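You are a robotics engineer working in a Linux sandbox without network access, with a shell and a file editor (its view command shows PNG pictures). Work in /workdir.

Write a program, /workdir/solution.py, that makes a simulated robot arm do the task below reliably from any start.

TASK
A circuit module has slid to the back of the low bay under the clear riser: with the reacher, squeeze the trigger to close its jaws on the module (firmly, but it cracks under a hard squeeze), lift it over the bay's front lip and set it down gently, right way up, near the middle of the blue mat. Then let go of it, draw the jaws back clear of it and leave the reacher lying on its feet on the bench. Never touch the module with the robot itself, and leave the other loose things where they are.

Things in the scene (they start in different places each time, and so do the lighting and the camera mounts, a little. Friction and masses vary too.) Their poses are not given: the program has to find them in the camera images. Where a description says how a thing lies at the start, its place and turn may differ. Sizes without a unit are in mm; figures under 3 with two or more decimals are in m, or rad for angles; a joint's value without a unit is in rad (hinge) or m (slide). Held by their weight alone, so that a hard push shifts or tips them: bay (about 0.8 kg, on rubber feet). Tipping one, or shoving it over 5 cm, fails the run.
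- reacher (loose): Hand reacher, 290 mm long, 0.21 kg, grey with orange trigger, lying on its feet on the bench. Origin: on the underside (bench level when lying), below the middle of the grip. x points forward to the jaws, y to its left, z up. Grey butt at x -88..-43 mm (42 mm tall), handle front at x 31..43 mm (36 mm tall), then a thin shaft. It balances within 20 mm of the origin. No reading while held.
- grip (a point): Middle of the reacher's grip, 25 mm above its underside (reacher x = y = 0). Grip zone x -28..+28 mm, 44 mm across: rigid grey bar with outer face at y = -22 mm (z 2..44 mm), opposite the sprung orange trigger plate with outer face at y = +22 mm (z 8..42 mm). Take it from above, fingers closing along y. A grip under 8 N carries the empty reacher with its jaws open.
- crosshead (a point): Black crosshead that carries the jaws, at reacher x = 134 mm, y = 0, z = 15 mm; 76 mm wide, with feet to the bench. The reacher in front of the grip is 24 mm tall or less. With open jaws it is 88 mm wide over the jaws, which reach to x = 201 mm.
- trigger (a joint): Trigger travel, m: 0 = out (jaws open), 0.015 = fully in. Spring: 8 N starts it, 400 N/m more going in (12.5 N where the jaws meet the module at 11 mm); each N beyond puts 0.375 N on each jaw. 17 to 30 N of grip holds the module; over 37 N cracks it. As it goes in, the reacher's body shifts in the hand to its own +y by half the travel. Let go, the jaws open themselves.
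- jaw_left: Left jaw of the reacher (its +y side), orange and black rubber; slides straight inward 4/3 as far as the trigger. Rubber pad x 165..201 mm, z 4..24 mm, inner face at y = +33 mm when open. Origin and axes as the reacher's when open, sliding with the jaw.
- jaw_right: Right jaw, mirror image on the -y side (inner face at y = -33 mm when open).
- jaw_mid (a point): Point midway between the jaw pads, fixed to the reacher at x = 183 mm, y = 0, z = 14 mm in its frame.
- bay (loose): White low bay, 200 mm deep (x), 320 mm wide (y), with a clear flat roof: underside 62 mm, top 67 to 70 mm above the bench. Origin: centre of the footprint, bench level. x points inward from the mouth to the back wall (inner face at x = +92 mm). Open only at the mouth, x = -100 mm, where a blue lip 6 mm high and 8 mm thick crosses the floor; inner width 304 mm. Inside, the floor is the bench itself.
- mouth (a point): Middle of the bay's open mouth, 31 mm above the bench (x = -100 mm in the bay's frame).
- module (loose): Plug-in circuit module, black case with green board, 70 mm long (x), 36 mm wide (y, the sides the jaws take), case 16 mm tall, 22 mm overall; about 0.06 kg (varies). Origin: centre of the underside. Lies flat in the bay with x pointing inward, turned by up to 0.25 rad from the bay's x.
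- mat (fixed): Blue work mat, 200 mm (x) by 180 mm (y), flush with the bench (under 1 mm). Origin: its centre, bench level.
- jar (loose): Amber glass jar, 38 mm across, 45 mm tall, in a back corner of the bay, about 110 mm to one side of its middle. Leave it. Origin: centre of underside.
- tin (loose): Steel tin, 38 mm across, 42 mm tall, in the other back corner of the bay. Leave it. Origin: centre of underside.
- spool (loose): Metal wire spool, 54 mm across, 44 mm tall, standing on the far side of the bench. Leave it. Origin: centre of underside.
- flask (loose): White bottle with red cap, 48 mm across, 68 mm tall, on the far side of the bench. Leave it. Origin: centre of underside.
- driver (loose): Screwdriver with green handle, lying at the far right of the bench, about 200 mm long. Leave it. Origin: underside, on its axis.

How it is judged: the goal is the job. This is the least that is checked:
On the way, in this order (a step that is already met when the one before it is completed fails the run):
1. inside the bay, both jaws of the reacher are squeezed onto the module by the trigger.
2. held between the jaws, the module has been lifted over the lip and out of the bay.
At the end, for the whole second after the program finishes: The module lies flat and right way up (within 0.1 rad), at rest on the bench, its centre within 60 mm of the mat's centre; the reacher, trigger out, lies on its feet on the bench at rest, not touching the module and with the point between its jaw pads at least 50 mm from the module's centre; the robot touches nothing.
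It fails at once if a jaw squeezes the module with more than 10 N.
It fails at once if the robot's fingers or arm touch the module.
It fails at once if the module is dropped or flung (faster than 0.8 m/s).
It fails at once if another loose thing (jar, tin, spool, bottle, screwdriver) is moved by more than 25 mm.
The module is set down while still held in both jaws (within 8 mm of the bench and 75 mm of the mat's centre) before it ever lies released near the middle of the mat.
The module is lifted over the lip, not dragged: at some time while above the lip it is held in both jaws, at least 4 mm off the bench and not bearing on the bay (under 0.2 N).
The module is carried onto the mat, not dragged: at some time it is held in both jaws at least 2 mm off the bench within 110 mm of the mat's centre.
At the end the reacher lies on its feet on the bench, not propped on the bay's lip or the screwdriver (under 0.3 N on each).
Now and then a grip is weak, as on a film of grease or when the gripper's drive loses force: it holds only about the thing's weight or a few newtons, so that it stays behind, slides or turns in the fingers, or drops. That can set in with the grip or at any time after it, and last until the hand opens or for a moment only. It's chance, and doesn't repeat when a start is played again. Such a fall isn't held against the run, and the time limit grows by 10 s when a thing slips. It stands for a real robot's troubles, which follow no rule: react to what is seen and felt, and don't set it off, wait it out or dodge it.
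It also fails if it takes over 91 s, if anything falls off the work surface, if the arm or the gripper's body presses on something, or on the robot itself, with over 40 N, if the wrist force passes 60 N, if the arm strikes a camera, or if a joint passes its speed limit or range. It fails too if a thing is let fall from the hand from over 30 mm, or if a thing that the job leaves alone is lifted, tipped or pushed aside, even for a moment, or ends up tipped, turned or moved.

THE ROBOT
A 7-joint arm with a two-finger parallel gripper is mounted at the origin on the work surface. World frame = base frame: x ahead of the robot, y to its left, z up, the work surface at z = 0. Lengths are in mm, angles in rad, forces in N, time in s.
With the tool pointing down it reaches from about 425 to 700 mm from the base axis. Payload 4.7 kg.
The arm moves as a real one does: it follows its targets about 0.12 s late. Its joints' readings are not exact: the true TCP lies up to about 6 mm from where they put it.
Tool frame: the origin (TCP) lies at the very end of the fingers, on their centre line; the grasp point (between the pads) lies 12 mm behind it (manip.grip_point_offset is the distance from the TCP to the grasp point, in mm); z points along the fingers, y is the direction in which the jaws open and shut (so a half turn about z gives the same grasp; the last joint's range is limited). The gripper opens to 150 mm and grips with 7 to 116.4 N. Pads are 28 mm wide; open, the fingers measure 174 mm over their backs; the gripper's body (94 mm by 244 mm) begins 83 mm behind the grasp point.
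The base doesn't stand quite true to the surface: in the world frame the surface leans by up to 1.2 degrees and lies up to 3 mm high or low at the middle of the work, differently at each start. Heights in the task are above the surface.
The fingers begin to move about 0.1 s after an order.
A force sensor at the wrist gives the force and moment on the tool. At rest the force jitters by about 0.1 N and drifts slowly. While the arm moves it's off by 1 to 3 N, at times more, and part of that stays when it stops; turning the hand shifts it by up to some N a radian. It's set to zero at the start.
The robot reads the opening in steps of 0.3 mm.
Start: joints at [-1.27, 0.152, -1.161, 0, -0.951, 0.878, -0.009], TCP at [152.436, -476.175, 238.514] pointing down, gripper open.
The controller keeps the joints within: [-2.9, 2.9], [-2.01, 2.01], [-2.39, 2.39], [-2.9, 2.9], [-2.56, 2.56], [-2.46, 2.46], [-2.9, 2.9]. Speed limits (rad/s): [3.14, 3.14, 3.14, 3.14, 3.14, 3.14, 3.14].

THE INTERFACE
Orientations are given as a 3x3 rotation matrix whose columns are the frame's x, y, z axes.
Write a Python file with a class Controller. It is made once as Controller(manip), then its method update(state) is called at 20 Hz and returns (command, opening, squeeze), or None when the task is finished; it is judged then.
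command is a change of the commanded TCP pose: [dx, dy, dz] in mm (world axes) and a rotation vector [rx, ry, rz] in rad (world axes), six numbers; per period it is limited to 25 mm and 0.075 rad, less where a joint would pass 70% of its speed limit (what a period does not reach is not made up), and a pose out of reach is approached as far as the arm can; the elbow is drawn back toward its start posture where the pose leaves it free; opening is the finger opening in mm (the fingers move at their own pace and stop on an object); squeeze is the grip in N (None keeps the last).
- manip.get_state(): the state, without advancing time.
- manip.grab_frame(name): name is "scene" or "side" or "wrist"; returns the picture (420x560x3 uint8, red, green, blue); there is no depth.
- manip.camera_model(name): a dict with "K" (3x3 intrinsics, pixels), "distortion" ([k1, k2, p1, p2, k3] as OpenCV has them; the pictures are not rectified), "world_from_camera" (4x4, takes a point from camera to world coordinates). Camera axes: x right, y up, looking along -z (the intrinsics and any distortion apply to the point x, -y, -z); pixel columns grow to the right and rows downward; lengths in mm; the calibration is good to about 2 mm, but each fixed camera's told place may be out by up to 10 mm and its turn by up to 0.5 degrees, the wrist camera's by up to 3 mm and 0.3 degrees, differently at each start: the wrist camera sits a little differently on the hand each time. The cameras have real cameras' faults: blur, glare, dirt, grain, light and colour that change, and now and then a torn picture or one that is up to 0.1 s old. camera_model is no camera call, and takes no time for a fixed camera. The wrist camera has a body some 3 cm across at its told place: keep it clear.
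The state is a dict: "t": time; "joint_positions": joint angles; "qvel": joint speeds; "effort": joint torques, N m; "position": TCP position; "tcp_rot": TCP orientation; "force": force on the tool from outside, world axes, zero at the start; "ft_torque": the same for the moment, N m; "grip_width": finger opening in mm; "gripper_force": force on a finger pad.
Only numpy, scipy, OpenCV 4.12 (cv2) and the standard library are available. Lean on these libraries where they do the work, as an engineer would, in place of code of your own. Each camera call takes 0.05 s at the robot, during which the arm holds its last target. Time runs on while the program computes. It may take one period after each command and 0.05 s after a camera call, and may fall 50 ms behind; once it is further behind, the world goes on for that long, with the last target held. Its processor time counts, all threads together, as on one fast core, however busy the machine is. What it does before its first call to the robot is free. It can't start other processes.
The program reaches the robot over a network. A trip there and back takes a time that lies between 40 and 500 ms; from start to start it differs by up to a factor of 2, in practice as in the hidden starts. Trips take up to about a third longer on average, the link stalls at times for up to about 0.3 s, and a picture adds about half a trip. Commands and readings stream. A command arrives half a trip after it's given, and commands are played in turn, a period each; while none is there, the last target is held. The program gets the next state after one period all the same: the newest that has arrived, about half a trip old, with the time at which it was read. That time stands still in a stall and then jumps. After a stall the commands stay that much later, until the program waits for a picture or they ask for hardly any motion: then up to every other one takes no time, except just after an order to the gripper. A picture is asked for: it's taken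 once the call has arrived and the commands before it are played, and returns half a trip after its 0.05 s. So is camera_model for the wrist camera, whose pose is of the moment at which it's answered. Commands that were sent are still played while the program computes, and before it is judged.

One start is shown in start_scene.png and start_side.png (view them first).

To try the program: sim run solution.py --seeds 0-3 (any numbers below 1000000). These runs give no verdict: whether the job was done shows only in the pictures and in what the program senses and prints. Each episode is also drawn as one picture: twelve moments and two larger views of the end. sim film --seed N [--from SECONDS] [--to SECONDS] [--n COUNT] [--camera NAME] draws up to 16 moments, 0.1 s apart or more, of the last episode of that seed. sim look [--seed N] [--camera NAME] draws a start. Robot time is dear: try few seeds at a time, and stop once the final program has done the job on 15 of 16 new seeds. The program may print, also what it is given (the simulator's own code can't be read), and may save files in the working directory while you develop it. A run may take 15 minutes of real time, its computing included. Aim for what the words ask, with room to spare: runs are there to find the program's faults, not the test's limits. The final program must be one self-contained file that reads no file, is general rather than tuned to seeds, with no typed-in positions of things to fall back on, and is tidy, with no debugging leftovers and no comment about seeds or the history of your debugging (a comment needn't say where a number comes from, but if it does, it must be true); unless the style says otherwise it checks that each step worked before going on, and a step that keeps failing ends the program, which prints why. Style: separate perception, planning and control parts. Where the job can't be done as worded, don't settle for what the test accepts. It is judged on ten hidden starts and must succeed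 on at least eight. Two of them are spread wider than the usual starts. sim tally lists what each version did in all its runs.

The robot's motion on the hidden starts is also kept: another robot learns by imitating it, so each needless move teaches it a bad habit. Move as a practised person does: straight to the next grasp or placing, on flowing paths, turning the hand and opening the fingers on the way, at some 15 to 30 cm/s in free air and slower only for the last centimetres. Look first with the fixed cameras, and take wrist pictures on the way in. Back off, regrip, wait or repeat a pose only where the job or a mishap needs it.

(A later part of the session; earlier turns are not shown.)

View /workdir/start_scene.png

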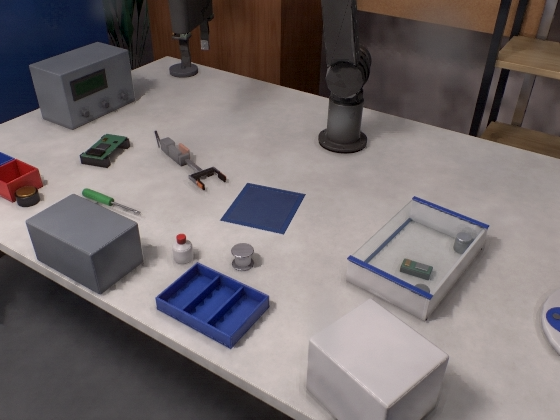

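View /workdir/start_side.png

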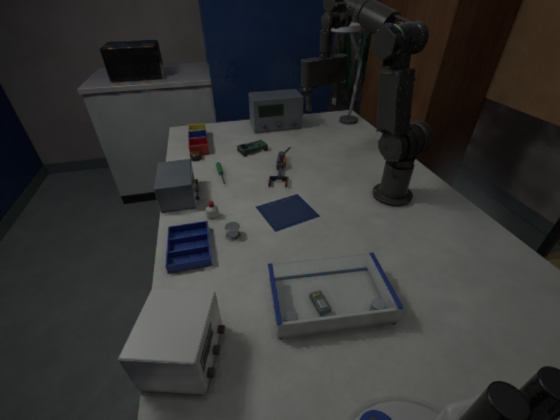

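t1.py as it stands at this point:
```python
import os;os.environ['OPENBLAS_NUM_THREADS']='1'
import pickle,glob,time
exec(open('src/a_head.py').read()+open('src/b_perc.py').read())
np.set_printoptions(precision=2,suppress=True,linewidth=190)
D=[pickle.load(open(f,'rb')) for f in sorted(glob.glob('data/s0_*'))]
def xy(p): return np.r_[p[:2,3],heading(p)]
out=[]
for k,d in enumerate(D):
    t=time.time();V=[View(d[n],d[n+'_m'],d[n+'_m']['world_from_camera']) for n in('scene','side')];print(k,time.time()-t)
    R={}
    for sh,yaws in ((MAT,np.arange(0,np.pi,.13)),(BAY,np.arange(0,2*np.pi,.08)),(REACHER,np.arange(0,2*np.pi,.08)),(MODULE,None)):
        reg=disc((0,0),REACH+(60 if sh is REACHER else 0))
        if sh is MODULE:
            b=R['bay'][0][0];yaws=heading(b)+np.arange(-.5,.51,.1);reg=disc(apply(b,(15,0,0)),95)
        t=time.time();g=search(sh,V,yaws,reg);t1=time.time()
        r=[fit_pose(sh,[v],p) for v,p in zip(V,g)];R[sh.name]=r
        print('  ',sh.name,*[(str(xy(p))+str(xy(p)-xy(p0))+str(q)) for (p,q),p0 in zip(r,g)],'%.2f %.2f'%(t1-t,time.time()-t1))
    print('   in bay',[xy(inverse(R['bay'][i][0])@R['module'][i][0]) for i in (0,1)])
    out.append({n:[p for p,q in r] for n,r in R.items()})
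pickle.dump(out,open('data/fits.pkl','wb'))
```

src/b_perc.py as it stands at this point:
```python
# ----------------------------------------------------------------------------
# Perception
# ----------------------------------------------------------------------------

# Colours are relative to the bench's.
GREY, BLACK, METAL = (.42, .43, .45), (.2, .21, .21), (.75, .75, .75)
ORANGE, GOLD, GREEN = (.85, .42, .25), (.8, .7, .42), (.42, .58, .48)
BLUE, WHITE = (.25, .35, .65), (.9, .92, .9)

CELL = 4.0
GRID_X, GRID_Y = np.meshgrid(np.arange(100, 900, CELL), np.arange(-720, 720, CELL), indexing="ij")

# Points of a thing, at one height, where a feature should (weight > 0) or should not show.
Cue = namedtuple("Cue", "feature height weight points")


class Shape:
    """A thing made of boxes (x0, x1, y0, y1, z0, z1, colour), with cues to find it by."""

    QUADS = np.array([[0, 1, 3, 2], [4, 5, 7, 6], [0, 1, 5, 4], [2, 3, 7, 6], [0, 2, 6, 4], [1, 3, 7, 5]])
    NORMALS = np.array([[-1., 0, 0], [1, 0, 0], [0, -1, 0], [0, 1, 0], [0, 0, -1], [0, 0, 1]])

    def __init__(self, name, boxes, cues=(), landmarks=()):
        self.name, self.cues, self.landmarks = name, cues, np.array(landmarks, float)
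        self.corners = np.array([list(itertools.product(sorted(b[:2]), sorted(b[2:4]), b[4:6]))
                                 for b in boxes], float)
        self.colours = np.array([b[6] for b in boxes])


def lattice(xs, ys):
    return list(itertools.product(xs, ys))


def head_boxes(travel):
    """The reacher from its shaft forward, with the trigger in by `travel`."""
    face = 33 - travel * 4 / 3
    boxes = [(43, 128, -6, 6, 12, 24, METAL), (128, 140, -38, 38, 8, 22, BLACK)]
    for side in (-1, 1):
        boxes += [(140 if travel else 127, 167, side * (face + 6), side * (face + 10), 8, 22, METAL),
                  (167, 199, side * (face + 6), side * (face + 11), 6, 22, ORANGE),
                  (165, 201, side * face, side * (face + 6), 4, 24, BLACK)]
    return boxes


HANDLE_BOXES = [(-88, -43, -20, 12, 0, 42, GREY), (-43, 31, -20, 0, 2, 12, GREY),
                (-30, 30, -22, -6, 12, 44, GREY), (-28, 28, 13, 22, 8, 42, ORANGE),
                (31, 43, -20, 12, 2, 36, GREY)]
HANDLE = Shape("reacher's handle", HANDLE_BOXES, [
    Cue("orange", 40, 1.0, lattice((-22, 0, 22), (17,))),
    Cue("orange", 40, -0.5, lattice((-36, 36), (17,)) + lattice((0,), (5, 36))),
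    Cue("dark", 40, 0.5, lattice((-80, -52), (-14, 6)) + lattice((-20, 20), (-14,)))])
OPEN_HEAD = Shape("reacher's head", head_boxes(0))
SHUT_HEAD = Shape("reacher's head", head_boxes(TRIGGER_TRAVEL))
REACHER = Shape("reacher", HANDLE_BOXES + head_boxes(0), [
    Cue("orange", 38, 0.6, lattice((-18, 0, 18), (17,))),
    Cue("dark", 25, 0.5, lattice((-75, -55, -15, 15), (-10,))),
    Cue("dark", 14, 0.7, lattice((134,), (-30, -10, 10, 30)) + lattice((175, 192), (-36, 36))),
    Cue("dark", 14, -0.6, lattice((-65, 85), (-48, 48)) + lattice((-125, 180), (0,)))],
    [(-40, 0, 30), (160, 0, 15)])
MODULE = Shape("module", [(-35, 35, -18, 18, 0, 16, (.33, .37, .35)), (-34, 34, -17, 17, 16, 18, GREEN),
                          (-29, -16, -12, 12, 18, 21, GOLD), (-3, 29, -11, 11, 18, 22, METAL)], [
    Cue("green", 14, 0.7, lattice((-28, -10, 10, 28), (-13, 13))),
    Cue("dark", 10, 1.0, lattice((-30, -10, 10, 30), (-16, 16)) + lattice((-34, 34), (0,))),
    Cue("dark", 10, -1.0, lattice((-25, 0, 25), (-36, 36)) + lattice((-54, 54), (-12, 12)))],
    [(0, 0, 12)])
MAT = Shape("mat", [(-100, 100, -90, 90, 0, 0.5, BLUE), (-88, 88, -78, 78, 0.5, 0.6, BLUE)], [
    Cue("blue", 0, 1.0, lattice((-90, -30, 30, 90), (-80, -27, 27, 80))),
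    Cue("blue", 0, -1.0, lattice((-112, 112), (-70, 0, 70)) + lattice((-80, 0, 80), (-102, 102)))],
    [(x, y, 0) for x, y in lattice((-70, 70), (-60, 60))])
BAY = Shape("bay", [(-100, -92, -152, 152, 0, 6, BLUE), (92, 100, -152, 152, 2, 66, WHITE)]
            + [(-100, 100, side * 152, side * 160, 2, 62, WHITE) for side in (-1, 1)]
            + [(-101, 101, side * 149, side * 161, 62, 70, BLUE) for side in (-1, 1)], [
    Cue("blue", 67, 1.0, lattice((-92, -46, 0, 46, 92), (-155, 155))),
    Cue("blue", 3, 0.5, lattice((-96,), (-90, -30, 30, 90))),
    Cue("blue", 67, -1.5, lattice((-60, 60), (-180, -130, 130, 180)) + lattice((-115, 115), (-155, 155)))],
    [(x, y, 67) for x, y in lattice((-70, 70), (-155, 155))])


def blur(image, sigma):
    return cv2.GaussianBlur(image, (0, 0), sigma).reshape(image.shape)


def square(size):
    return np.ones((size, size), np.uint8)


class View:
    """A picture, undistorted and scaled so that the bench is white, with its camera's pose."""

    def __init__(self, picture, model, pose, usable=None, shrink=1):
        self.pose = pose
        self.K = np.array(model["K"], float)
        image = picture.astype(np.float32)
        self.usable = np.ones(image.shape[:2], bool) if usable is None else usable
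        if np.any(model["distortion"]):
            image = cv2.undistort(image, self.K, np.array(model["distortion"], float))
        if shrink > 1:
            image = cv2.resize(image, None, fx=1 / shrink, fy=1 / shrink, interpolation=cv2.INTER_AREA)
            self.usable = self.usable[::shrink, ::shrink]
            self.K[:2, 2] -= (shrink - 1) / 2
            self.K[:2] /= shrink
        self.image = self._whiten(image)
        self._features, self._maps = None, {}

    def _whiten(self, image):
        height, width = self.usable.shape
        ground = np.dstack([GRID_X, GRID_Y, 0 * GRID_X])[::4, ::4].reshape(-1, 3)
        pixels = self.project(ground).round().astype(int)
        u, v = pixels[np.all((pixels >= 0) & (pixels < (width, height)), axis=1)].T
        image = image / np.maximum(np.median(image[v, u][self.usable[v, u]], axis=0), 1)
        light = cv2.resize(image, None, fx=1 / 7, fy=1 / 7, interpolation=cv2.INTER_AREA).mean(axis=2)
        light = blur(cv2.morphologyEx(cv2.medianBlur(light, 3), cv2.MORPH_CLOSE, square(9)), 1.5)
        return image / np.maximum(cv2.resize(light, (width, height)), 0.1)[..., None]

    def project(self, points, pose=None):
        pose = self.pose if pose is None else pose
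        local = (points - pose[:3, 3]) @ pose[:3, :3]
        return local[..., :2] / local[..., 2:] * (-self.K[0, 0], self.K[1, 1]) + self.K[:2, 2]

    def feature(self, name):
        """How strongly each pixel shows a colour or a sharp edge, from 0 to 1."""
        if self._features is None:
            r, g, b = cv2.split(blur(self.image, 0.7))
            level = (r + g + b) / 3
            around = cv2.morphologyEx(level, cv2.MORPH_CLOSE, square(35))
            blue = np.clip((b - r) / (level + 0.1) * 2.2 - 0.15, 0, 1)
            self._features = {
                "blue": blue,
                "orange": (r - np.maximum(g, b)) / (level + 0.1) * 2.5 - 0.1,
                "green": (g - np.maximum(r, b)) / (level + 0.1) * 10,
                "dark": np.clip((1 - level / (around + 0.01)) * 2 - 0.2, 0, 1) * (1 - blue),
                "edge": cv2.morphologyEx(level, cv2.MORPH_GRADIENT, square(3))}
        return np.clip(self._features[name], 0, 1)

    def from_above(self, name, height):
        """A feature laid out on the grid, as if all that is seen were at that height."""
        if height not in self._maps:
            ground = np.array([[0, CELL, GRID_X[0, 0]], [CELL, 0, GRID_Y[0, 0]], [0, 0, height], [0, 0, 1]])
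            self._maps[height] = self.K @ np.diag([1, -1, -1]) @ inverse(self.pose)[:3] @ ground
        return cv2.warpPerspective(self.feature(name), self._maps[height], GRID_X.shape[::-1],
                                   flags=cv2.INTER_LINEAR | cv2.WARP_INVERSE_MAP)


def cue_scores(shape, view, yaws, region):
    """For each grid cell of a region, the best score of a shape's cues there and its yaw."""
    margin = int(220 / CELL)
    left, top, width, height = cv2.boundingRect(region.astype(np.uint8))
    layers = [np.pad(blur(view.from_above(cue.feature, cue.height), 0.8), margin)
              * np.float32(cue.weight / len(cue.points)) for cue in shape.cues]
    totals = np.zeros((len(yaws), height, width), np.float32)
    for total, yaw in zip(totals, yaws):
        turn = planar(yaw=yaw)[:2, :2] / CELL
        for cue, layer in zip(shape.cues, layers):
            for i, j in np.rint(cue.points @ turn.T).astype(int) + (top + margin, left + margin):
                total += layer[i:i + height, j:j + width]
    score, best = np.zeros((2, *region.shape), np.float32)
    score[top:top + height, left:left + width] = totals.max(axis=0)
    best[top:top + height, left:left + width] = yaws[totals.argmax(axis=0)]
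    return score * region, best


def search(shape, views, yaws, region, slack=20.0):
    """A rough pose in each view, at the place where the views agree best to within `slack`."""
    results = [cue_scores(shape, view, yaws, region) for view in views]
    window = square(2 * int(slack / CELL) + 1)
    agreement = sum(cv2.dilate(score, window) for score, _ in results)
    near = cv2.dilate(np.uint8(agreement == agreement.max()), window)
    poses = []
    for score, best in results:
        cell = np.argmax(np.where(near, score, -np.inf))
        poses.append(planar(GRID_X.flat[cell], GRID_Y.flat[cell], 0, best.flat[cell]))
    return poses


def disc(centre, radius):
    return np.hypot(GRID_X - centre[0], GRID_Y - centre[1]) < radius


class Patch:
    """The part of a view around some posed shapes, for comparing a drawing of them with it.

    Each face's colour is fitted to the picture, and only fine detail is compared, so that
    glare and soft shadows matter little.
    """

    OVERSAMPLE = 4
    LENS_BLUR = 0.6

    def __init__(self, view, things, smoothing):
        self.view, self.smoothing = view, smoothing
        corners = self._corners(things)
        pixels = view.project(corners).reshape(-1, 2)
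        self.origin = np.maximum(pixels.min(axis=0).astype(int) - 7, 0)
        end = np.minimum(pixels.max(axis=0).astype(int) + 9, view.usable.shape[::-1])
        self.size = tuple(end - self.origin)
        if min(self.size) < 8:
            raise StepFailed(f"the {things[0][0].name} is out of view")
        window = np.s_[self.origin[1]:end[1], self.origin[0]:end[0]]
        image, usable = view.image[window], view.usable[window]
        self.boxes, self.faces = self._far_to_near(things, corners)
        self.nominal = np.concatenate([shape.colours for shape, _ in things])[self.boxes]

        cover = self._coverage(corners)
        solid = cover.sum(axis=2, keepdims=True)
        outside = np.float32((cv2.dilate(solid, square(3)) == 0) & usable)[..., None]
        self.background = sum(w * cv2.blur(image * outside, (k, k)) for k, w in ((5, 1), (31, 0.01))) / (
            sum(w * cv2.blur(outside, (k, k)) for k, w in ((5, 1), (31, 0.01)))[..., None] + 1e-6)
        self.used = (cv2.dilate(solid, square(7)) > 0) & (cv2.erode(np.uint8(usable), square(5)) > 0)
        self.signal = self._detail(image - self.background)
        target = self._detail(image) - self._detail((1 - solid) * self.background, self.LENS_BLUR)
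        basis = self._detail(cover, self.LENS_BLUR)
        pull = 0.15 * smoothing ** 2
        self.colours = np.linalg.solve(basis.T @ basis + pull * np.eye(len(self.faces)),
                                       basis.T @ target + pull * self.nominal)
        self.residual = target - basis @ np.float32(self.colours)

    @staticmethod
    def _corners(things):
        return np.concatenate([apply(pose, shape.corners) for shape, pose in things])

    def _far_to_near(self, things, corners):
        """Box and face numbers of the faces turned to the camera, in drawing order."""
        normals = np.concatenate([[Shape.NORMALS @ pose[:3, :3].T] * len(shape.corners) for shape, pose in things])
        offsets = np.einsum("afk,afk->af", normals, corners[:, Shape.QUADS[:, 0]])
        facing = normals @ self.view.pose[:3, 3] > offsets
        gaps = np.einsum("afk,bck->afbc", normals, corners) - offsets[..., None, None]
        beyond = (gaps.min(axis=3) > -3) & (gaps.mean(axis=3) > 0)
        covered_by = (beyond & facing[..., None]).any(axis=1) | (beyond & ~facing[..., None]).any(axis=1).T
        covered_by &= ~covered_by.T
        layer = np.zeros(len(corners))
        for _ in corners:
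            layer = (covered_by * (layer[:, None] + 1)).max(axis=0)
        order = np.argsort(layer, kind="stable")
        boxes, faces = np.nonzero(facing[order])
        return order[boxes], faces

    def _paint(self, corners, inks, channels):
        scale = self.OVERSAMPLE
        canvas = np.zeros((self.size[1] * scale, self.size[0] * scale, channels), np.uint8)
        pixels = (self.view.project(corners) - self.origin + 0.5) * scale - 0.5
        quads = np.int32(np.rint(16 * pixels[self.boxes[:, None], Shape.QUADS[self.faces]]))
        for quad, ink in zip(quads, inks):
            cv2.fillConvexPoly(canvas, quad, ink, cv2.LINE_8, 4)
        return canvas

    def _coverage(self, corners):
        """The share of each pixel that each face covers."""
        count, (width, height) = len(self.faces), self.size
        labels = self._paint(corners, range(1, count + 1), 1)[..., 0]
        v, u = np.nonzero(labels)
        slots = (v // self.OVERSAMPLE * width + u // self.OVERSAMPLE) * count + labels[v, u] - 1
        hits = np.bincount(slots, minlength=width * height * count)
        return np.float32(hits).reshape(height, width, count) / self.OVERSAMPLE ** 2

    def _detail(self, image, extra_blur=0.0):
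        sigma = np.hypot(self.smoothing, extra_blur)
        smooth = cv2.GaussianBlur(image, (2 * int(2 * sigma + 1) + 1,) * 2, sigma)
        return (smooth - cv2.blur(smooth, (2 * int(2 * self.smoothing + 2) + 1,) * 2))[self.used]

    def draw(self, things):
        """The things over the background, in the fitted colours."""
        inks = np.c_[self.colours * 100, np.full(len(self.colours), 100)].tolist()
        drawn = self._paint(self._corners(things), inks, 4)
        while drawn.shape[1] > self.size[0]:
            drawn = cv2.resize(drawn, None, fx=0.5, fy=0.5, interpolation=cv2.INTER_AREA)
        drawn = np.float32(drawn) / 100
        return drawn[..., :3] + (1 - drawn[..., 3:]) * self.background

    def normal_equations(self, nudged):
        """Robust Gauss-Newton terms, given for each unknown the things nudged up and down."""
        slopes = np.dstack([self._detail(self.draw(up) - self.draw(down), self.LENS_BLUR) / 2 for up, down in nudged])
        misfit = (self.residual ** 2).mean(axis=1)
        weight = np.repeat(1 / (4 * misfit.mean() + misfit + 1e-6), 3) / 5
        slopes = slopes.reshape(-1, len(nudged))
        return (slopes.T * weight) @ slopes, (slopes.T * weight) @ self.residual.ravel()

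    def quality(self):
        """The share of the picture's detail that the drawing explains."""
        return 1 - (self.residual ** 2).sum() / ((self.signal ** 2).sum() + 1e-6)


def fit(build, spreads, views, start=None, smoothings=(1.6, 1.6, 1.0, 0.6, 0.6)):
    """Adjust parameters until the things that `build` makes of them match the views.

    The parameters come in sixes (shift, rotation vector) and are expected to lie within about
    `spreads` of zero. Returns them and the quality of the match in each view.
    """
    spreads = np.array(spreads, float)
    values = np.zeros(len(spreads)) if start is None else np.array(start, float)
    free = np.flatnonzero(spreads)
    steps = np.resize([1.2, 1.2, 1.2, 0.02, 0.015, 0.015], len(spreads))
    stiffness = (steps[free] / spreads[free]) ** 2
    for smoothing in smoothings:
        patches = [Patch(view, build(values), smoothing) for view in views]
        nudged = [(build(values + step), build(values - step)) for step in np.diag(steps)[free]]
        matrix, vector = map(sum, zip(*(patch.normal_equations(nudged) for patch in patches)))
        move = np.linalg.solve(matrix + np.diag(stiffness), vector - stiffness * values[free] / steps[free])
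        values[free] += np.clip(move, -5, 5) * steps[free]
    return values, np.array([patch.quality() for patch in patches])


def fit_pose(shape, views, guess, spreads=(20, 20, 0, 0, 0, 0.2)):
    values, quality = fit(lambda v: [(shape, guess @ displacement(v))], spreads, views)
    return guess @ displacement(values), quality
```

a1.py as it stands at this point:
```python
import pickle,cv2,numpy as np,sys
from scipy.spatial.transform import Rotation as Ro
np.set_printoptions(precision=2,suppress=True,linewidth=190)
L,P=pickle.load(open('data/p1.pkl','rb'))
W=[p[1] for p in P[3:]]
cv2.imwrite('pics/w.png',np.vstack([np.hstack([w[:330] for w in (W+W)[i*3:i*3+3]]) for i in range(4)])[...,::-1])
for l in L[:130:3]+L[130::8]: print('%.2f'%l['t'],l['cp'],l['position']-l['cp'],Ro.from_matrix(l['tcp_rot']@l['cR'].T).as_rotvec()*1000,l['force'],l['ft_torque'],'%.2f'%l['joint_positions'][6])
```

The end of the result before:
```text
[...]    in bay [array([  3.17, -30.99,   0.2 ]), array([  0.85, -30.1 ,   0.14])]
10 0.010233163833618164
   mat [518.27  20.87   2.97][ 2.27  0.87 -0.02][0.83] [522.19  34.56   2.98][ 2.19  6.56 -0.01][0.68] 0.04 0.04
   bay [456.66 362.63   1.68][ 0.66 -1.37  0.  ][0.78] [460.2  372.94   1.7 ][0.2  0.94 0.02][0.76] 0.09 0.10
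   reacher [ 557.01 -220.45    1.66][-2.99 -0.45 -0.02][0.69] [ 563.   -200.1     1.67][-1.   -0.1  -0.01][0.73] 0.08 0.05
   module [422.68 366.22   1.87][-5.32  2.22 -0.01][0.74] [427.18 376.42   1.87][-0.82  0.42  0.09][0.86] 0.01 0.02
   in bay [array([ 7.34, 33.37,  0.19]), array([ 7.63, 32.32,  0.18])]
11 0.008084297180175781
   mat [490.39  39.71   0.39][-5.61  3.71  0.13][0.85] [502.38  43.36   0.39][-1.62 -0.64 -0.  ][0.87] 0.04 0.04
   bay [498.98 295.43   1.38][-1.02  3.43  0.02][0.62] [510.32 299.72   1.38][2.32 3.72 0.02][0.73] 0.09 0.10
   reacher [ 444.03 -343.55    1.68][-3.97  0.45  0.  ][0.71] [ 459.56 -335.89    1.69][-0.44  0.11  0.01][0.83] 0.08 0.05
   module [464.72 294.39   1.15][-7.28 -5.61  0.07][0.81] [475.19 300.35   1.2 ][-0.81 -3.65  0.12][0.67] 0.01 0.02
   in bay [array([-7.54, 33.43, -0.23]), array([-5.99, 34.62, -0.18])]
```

```bash
cd /workdir; python3 - <<'E'
p='src/b_perc.py';s=open(p).read()
s=s.replace('''    Cue("blue", 67, 1.0, lattice((-92, -46, 0, 46, 92), (-155, 155))),
    Cue("blue", 3, 0.5, lattice((-96,), (-90, -30, 30, 90))),
    Cue("blue", 67, -1.5, lattice((-60, 60), (-180, -130, 130, 180)) + lattice((-115, 115), (-155, 155)))],''','''    Cue("stripe", 67, 1.0, lattice((-92, -46, 0, 46, 92), (-155, 155))),
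    Cue("stripe", 3, 0.5, lattice((-96,), (-90, -30, 30, 90))),
    Cue("dark", 3, 0.2, lattice((-96,), (-90, -30, 30, 90))),
    Cue("blue", 67, -0.6, lattice((-30, 60), (-185, -125, 125, 185)) + lattice((-118, 118), (-155, 155)))],''')
s=s.replace('''                "blue": blue,
''','''                "blue": blue,
                "stripe": cv2.morphologyEx(blue, cv2.MORPH_TOPHAT, square(11)) * 2,
''')
s=s.replace('''        self.colours = np.linalg.solve(basis.T @ basis + pull * np.eye(len(self.faces)),
                                       basis.T @ target + pull * self.nominal)
''','''        self.basis, self.gram = basis, basis.T @ basis + pull * np.eye(len(self.faces))
        self.colours = np.linalg.solve(self.gram, basis.T @ target + pull * nominal)
''').replace("self.nominal =","nominal =")
s=s.replace('''        slopes = slopes.reshape(-1, len(nudged))
''','''        slopes = slopes.reshape(len(misfit), -1)
        recolouring = self.basis @ np.linalg.solve(self.gram, self.basis.T @ slopes)
        slopes = (slopes - recolouring).reshape(-1, len(nudged))
''')
s=s.replace("(4 * misfit.mean() + misfit + 1e-6), 3) / 5","(3 * misfit.mean() + misfit + 1e-6), 3) / 2").replace("(1.6, 1.6, 1.0, 0.6, 0.6)","(1.6, 1.6, 1.0, 0.6, 0.6, 0.6)")
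open(p,'w').write(s)
s=open('t1.py').read()
s=s.replace("    print('   in bay'","""    row=[]
    for sh in (REACHER,MODULE,BAY):
        for v,(p,q) in zip(V,R[sh.name]):
            P=Patch(v,[(sh,p)],.6);a=blur(P.draw([(sh,p)]),.6);o=P.origin;b=v.image[o[1]:o[1]+a.shape[0],o[0]:o[0]+a.shape[1]]
            im=np.vstack([b,a]);f=min(270/im.shape[1],280/im.shape[0]);im=cv2.resize(im,None,fx=f,fy=f,interpolation=cv2.INTER_CUBIC)
            c=np.zeros((282,272,3));c[:im.shape[0],:im.shape[1]]=im;row.append(c)
    rows.append(np.hstack(row))
    print('   in bay'""").replace("out=[]","out=[];rows=[]")
s+="\ncv2.imwrite('pics/w.png',np.uint8(np.clip(np.vstack([rows[i] for i in (0,2,4,8)])*220,0,255))[...,::-1])\n"
open('t1.py','w').write(s)
E
python3 t1.py | grep -E "bay|module"
```

View /workdir/pics/w.png

```text
   bay [448.21 423.42   1.37][0.21 3.42 0.01][0.48] [475.2  425.17   1.38][-0.8   1.17  0.02][0.84] 0.10 0.11
   module [421.56 439.94   1.5 ][-2.44 -0.06 -0.07][0.83] [445.97 440.27   1.5 ][ 1.97  0.27 -0.08][0.79] 0.01 0.02
   in bay [array([10.98, 29.38,  0.13]), array([ 9.43, 31.52,  0.11])]
   bay [435.35 391.97   1.6 ][-0.65 -0.03  0.  ][0.7] [431.99 390.79   1.59][-0.01 -1.21 -0.01][0.75] 0.08 0.10
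   module [446.25 385.45   1.42][-1.75  1.45  0.02][0.78] [436.97 386.31   1.43][ 0.97 -1.69  0.03][0.91] 0.01 0.02
   in bay [array([ -6.87, -10.69,  -0.18]), array([-4.56, -4.9 , -0.16])]
   bay [515.61 305.55   1.41][-0.39 -2.45 -0.03][0.76] [525.89 305.56   1.4 ][ 1.89 -2.44 -0.04][0.9] 0.08 0.10
   module [499.58 313.36   1.17][-0.42  1.36 -0.04][0.74] [507.77 310.73   1.2 ][-0.23 -1.27  0.18][0.84] 0.01 0.02
   in bay [array([ 5.17, 17.06, -0.24]), array([ 2.11, 18.72, -0.21])]
   bay [586.2  363.39   1.75][ 2.2  -0.61 -0.01][0.52] [572.97 364.46   1.76][ 0.97  0.46 -0.  ][0.83] 0.08 0.11
   module [594.61 364.15   1.69][-5.39  0.15 -0.06][0.74] [580.47 360.86   1.69][ 0.47 -3.14 -0.06][0.83] 0.01 0.02
   in bay [array([-0.75, -8.42, -0.06]), array([-4.93, -6.69, -0.07])]
   bay [523.3  415.91  -1.73][-0.7  -0.09 -0.  ][0.22] [543.29 408.46  -1.73][-0.71 -7.54 -0.01][0.52] 0.08 0.11
   module [555.83 421.7   -2.09][3.83 1.7  0.04][0.12] [556.14 423.11  -1.92][ 0.14 -0.89  0.01][0.57] 0.01 0.02
   in bay [array([-10.74,  31.25,  -0.36]), array([-16.53,  10.32,  -0.18])]
   bay [452.44 225.94   1.49][ 0.44 -2.06 -0.03][0.64] [458.81 236.37   1.49][-1.19  0.37  0.05][0.76] 0.08 0.09
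   module [462.45 215.64   1.28][-1.55 -0.36  0.09][0.69] [466.95 225.54   1.26][-1.05 -6.46 -0.13][0.85] 0.01 0.02
   in bay [array([ -9.46, -10.82,  -0.21]), array([-10.1 ,  -9.03,  -0.22])]
   bay [516.46 417.76   1.46][ 0.46 -2.24  0.02][0.64] [535.69 412.33   1.46][-0.31  0.33  0.02][0.85] 0.08 0.11
   module [487.7  419.09   1.64][-0.3   3.09  0.08][0.79] [505.79 411.73   1.63][ 1.79 -4.27 -0.13][0.89] 0.01 0.02
   in bay [array([-1.93, 28.73,  0.18]), array([-3.85, 29.66,  0.17])]
   bay [436.24 396.28   1.53][4.24 0.28 0.01][0.61] [430.26 405.32   1.52][2.26 1.32 0.  ][0.78] 0.08 0.10
   module [446.24 413.18   1.51][ 6.24 -2.82 -0.22][0.36] [420.44 417.49   1.42][0.44 1.49 0.09][0.8] 0.01 0.02
   in bay [array([17.32, -9.27, -0.02]), array([11.65, 10.42, -0.1 ])]
   bay [459.95 359.93   1.68][ 3.95 -0.07 -0.  ][0.78] [436.26 349.54   1.69][0.26 1.54 0.01][0.6] 0.08 0.09
   module [466.63 373.45   1.6 ][-5.37  1.45  0.02][0.81] [444.98 360.8    1.6 ][ 0.98 -3.2   0.12][0.87] 0.01 0.02
   in bay [array([12.72, -8.1 , -0.08]), array([10.16, -9.97, -0.09])]
   bay [527.7  323.46   1.43][-0.3  -0.54 -0.01][0.68] [524.82 324.31   1.45][0.82 0.31 0.01][0.87] 0.08 0.10
   module [558.6  323.03   1.61][-5.4   3.03 -0.02][0.73] [554.85 321.68   1.58][-1.15 -2.32  0.05][0.79] 0.01 0.02
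   in bay [array([  3.92, -30.65,   0.18]), array([  1.13, -30.13,   0.14])]
   bay [456.71 362.52   1.68][ 0.71 -1.48  0.  ][0.78] [460.43 373.14   1.7 ][0.43 1.14 0.02][0.77] 0.08 0.10
   module [422.59 366.24   1.87][-5.41  2.24 -0.01][0.73] [427.24 376.66   1.88][-0.76  0.66  0.1 ][0.86] 0.01 0.02
   in bay [array([ 7.51, 33.49,  0.19]), array([ 7.7 , 32.47,  0.18])]
   bay [498.79 295.73   1.38][-1.21 -0.27  0.02][0.63] [510.84 301.03   1.38][2.84 5.03 0.02][0.81] 0.08 0.09
   module [464.49 293.94   1.16][-7.51 -6.06  0.08][0.83] [474.66 299.2    1.2 ][-1.34 -4.8  -0.18][0.7] 0.01 0.02
   in bay [array([-8.28, 33.33, -0.22]), array([-8.65, 35.18, -0.18])]
```

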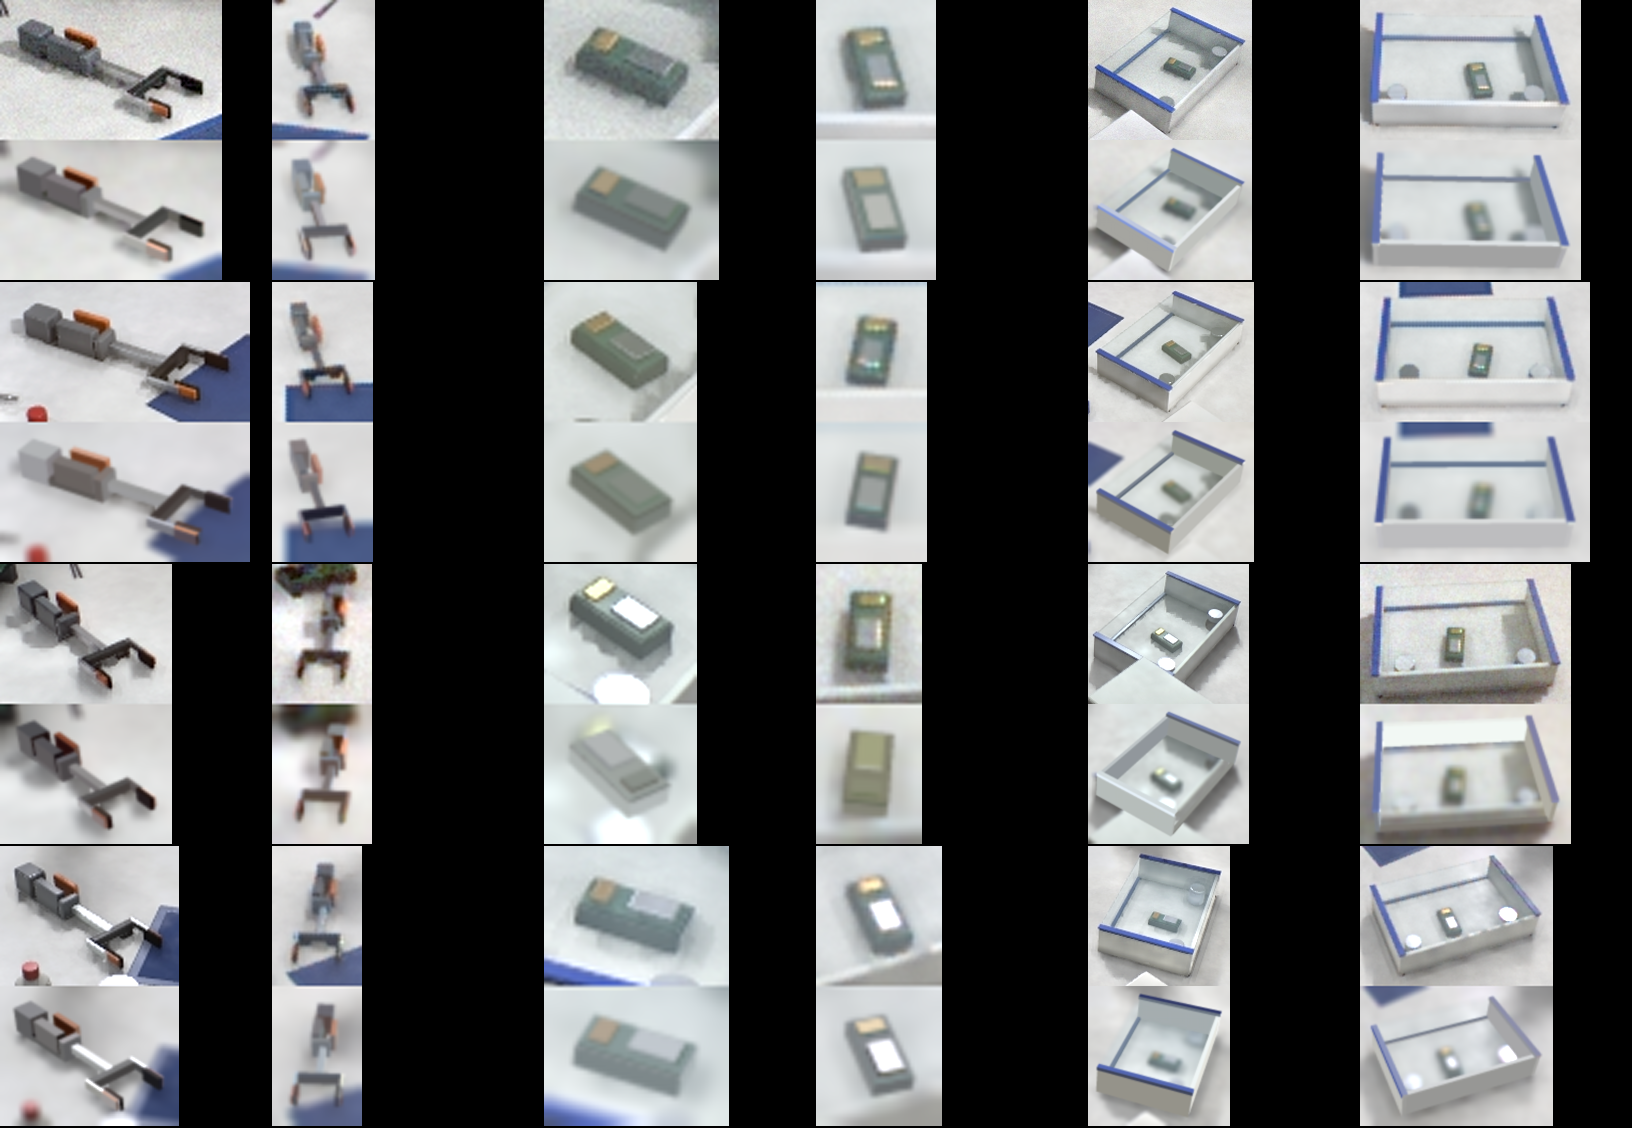

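```bash
cd /workdir; cat > t2.py <<'E'
import os;os.environ['OPENBLAS_NUM_THREADS']='1'
import pickle,glob,time,sys
from multiprocessing import Pool
src=open('src/a_head.py').read()+open('src/b_perc.py').read()
D=[pickle.load(open(f,'rb')) for f in sorted(glob.glob('data/s0_*'))];F=pickle.load(open('data/fits.pkl','rb'))
A=("cv2.dilate(solid, square(3))","cv2.dilate(solid, square(2 * round(2.4 * smoothing) + 1))")
B=("(smooth - cv2.blur","(smooth - 0.85 * cv2.blur")
C=("LENS_BLUR = 0.6","LENS_BLUR = 0.4")
Dd=("return image / np.maximum(cv2.resize(light, (width, height)), 0.1)[..., None]","return np.minimum(1.1,image / np.maximum(cv2.resize(light, (width, height)), 0.1)[..., None])")
E_=("pull = 0.15 * smoothing ** 2","pull = 0.05")
G=("(smooth - cv2.blur","(smooth - 0.7 * cv2.blur")
def go(reps):
    s=src
    for a,b in reps: assert a in s;s=s.replace(a,b)
    exec(s,globals());rng=np.random.default_rng(0);o=''
    for sh in (MODULE,REACHER):
        er=[];qs=[];dy=[]
        for k,(d,f) in enumerate(zip(D,F)):
            if k==4 and sh is MODULE: continue
            hs=[]
            for n,p in zip(('scene','side'),f[sh.name]):
                v=View(d[n],d[n+'_m'],d[n+'_m']['world_from_camera'])
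                r=[fit_pose(sh,[v],p@planar(*rng.uniform(-7,7,2),0,rng.uniform(-1,1)*(.2 if sh is MODULE else .04))) for _ in range(6)]
                b,q=max(r,key=lambda x:x[1][0]);qs.append(q[0]);hs.append(heading(b))
                er+=[np.linalg.norm(x[0][:2,3]-b[:2,3]) for x in r]
            dy.append(hs[0]-hs[1])
        o+=' %s med %.2f fail %.3f q %.2f minq %.2f dyaw %.3f'%(sh.name,np.median(er),np.mean(np.array(er)>2.5),np.mean(qs),min(qs),np.std(dy))
    return o
V={'0':[],'A':[A],'AB':[A,B],'ABC':[A,B,C],'ABCD':[A,B,C,Dd],'ABCDE':[A,B,C,Dd,E_],'ABCE':[A,B,C,E_],'AGCDE':[A,G,C,Dd,E_]}
for k,r in zip(V,Pool(4).map(go,V.values())):print(k,r)
E
python3 t2.py
cat > fk.py <<'E'
import pickle,numpy as np
from scipy.spatial.transform import Rotation as Ro
import itertools
L,P=pickle.load(open('data/p1.pkl','rb'))
for n,im,m,st in P[2:6]:
    T=np.eye(4);T[:3,:3]=st['tcp_rot'];T[:3,3]=st['position'];X=np.linalg.inv(T)@m['world_from_camera'];print(X[:3,3].round(2),X[:3,2].round(4))
for n,im,m,st in P[2:]: print(np.hypot(*st['position'][:2]).round(),st['position'][2].round(),st['joint_positions'].round(2))
E
python3 fk.py
```

```text
0  module med 0.15 fail 0.030 q 0.79 minq 0.39 dyaw 0.022 reacher med 0.21 fail 0.000 q 0.79 minq 0.64 dyaw 0.011
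A  module med 0.13 fail 0.015 q 0.79 minq 0.42 dyaw 0.022 reacher med 0.23 fail 0.035 q 0.78 minq 0.64 dyaw 0.012
AB  module med 0.16 fail 0.008 q 0.85 minq 0.58 dyaw 0.019 reacher med 0.26 fail 0.021 q 0.83 minq 0.74 dyaw 0.012
ABC  module med 0.15 fail 0.015 q 0.84 minq 0.56 dyaw 0.023 reacher med 0.26 fail 0.021 q 0.82 minq 0.73 dyaw 0.011
ABCD  module med 0.15 fail 0.023 q 0.84 minq 0.58 dyaw 0.027 reacher med 0.29 fail 0.021 q 0.82 minq 0.73 dyaw 0.011
ABCDE  module med 0.19 fail 0.030 q 0.84 minq 0.59 dyaw 0.028 reacher med 0.32 fail 0.028 q 0.82 minq 0.73 dyaw 0.011
ABCE  module med 0.15 fail 0.015 q 0.84 minq 0.57 dyaw 0.025 reacher med 0.32 fail 0.028 q 0.82 minq 0.73 dyaw 0.011
AGCDE  module med 0.23 fail 0.045 q 0.90 minq 0.75 dyaw 0.021 reacher med 0.48 fail 0.049 q 0.87 minq 0.82 dyaw 0.010
[ -81.44    2.01 -202.43] [-2.544e-01 -2.000e-04 -9.671e-01]
[ -81.45    2.01 -202.48] [-2.543e-01 -2.000e-04 -9.671e-01]
[ -81.43    2.02 -202.46] [-2.543e-01 -2.000e-04 -9.671e-01]
[ -81.43    2.02 -202.47] [-2.543e-01 -2.000e-04 -9.671e-01]
494.0 230.0 [-1.27  0.16 -1.17  0.   -0.96  0.88 -0.01]
450.0 129.0 [-0.74  0.01 -1.56 -0.02 -0.93  0.63  0.86]
505.0 89.0 [-0.54  0.19 -1.47 -0.02 -0.85  0.62  1.05]
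460.0 69.0 [-0.36  0.09 -1.63 -0.02 -0.87  0.55  1.24]
437.0 59.0 [-0.18  0.04 -1.7  -0.03 -0.88  0.52  1.41]
343.0 59.0 [-0.27 -0.23 -1.94 -0.03 -0.97  0.46  1.33]
400.0 59.0 [-0.59 -0.08 -1.81 -0.02 -0.91  0.49  1.01]
575.0 59.0 [-0.39  0.4  -1.3  -0.02 -0.77  0.67  1.2 ]
528.0 59.0 [-0.17  0.28 -1.44 -0.02 -0.81  0.61  1.43]
582.0 119.0 [ 0.74  0.41 -1.14 -0.01 -0.82  0.8   2.34]
651.0 104.0 [ 0.88  0.62 -0.9  -0.01 -0.74  0.9   2.48]
```

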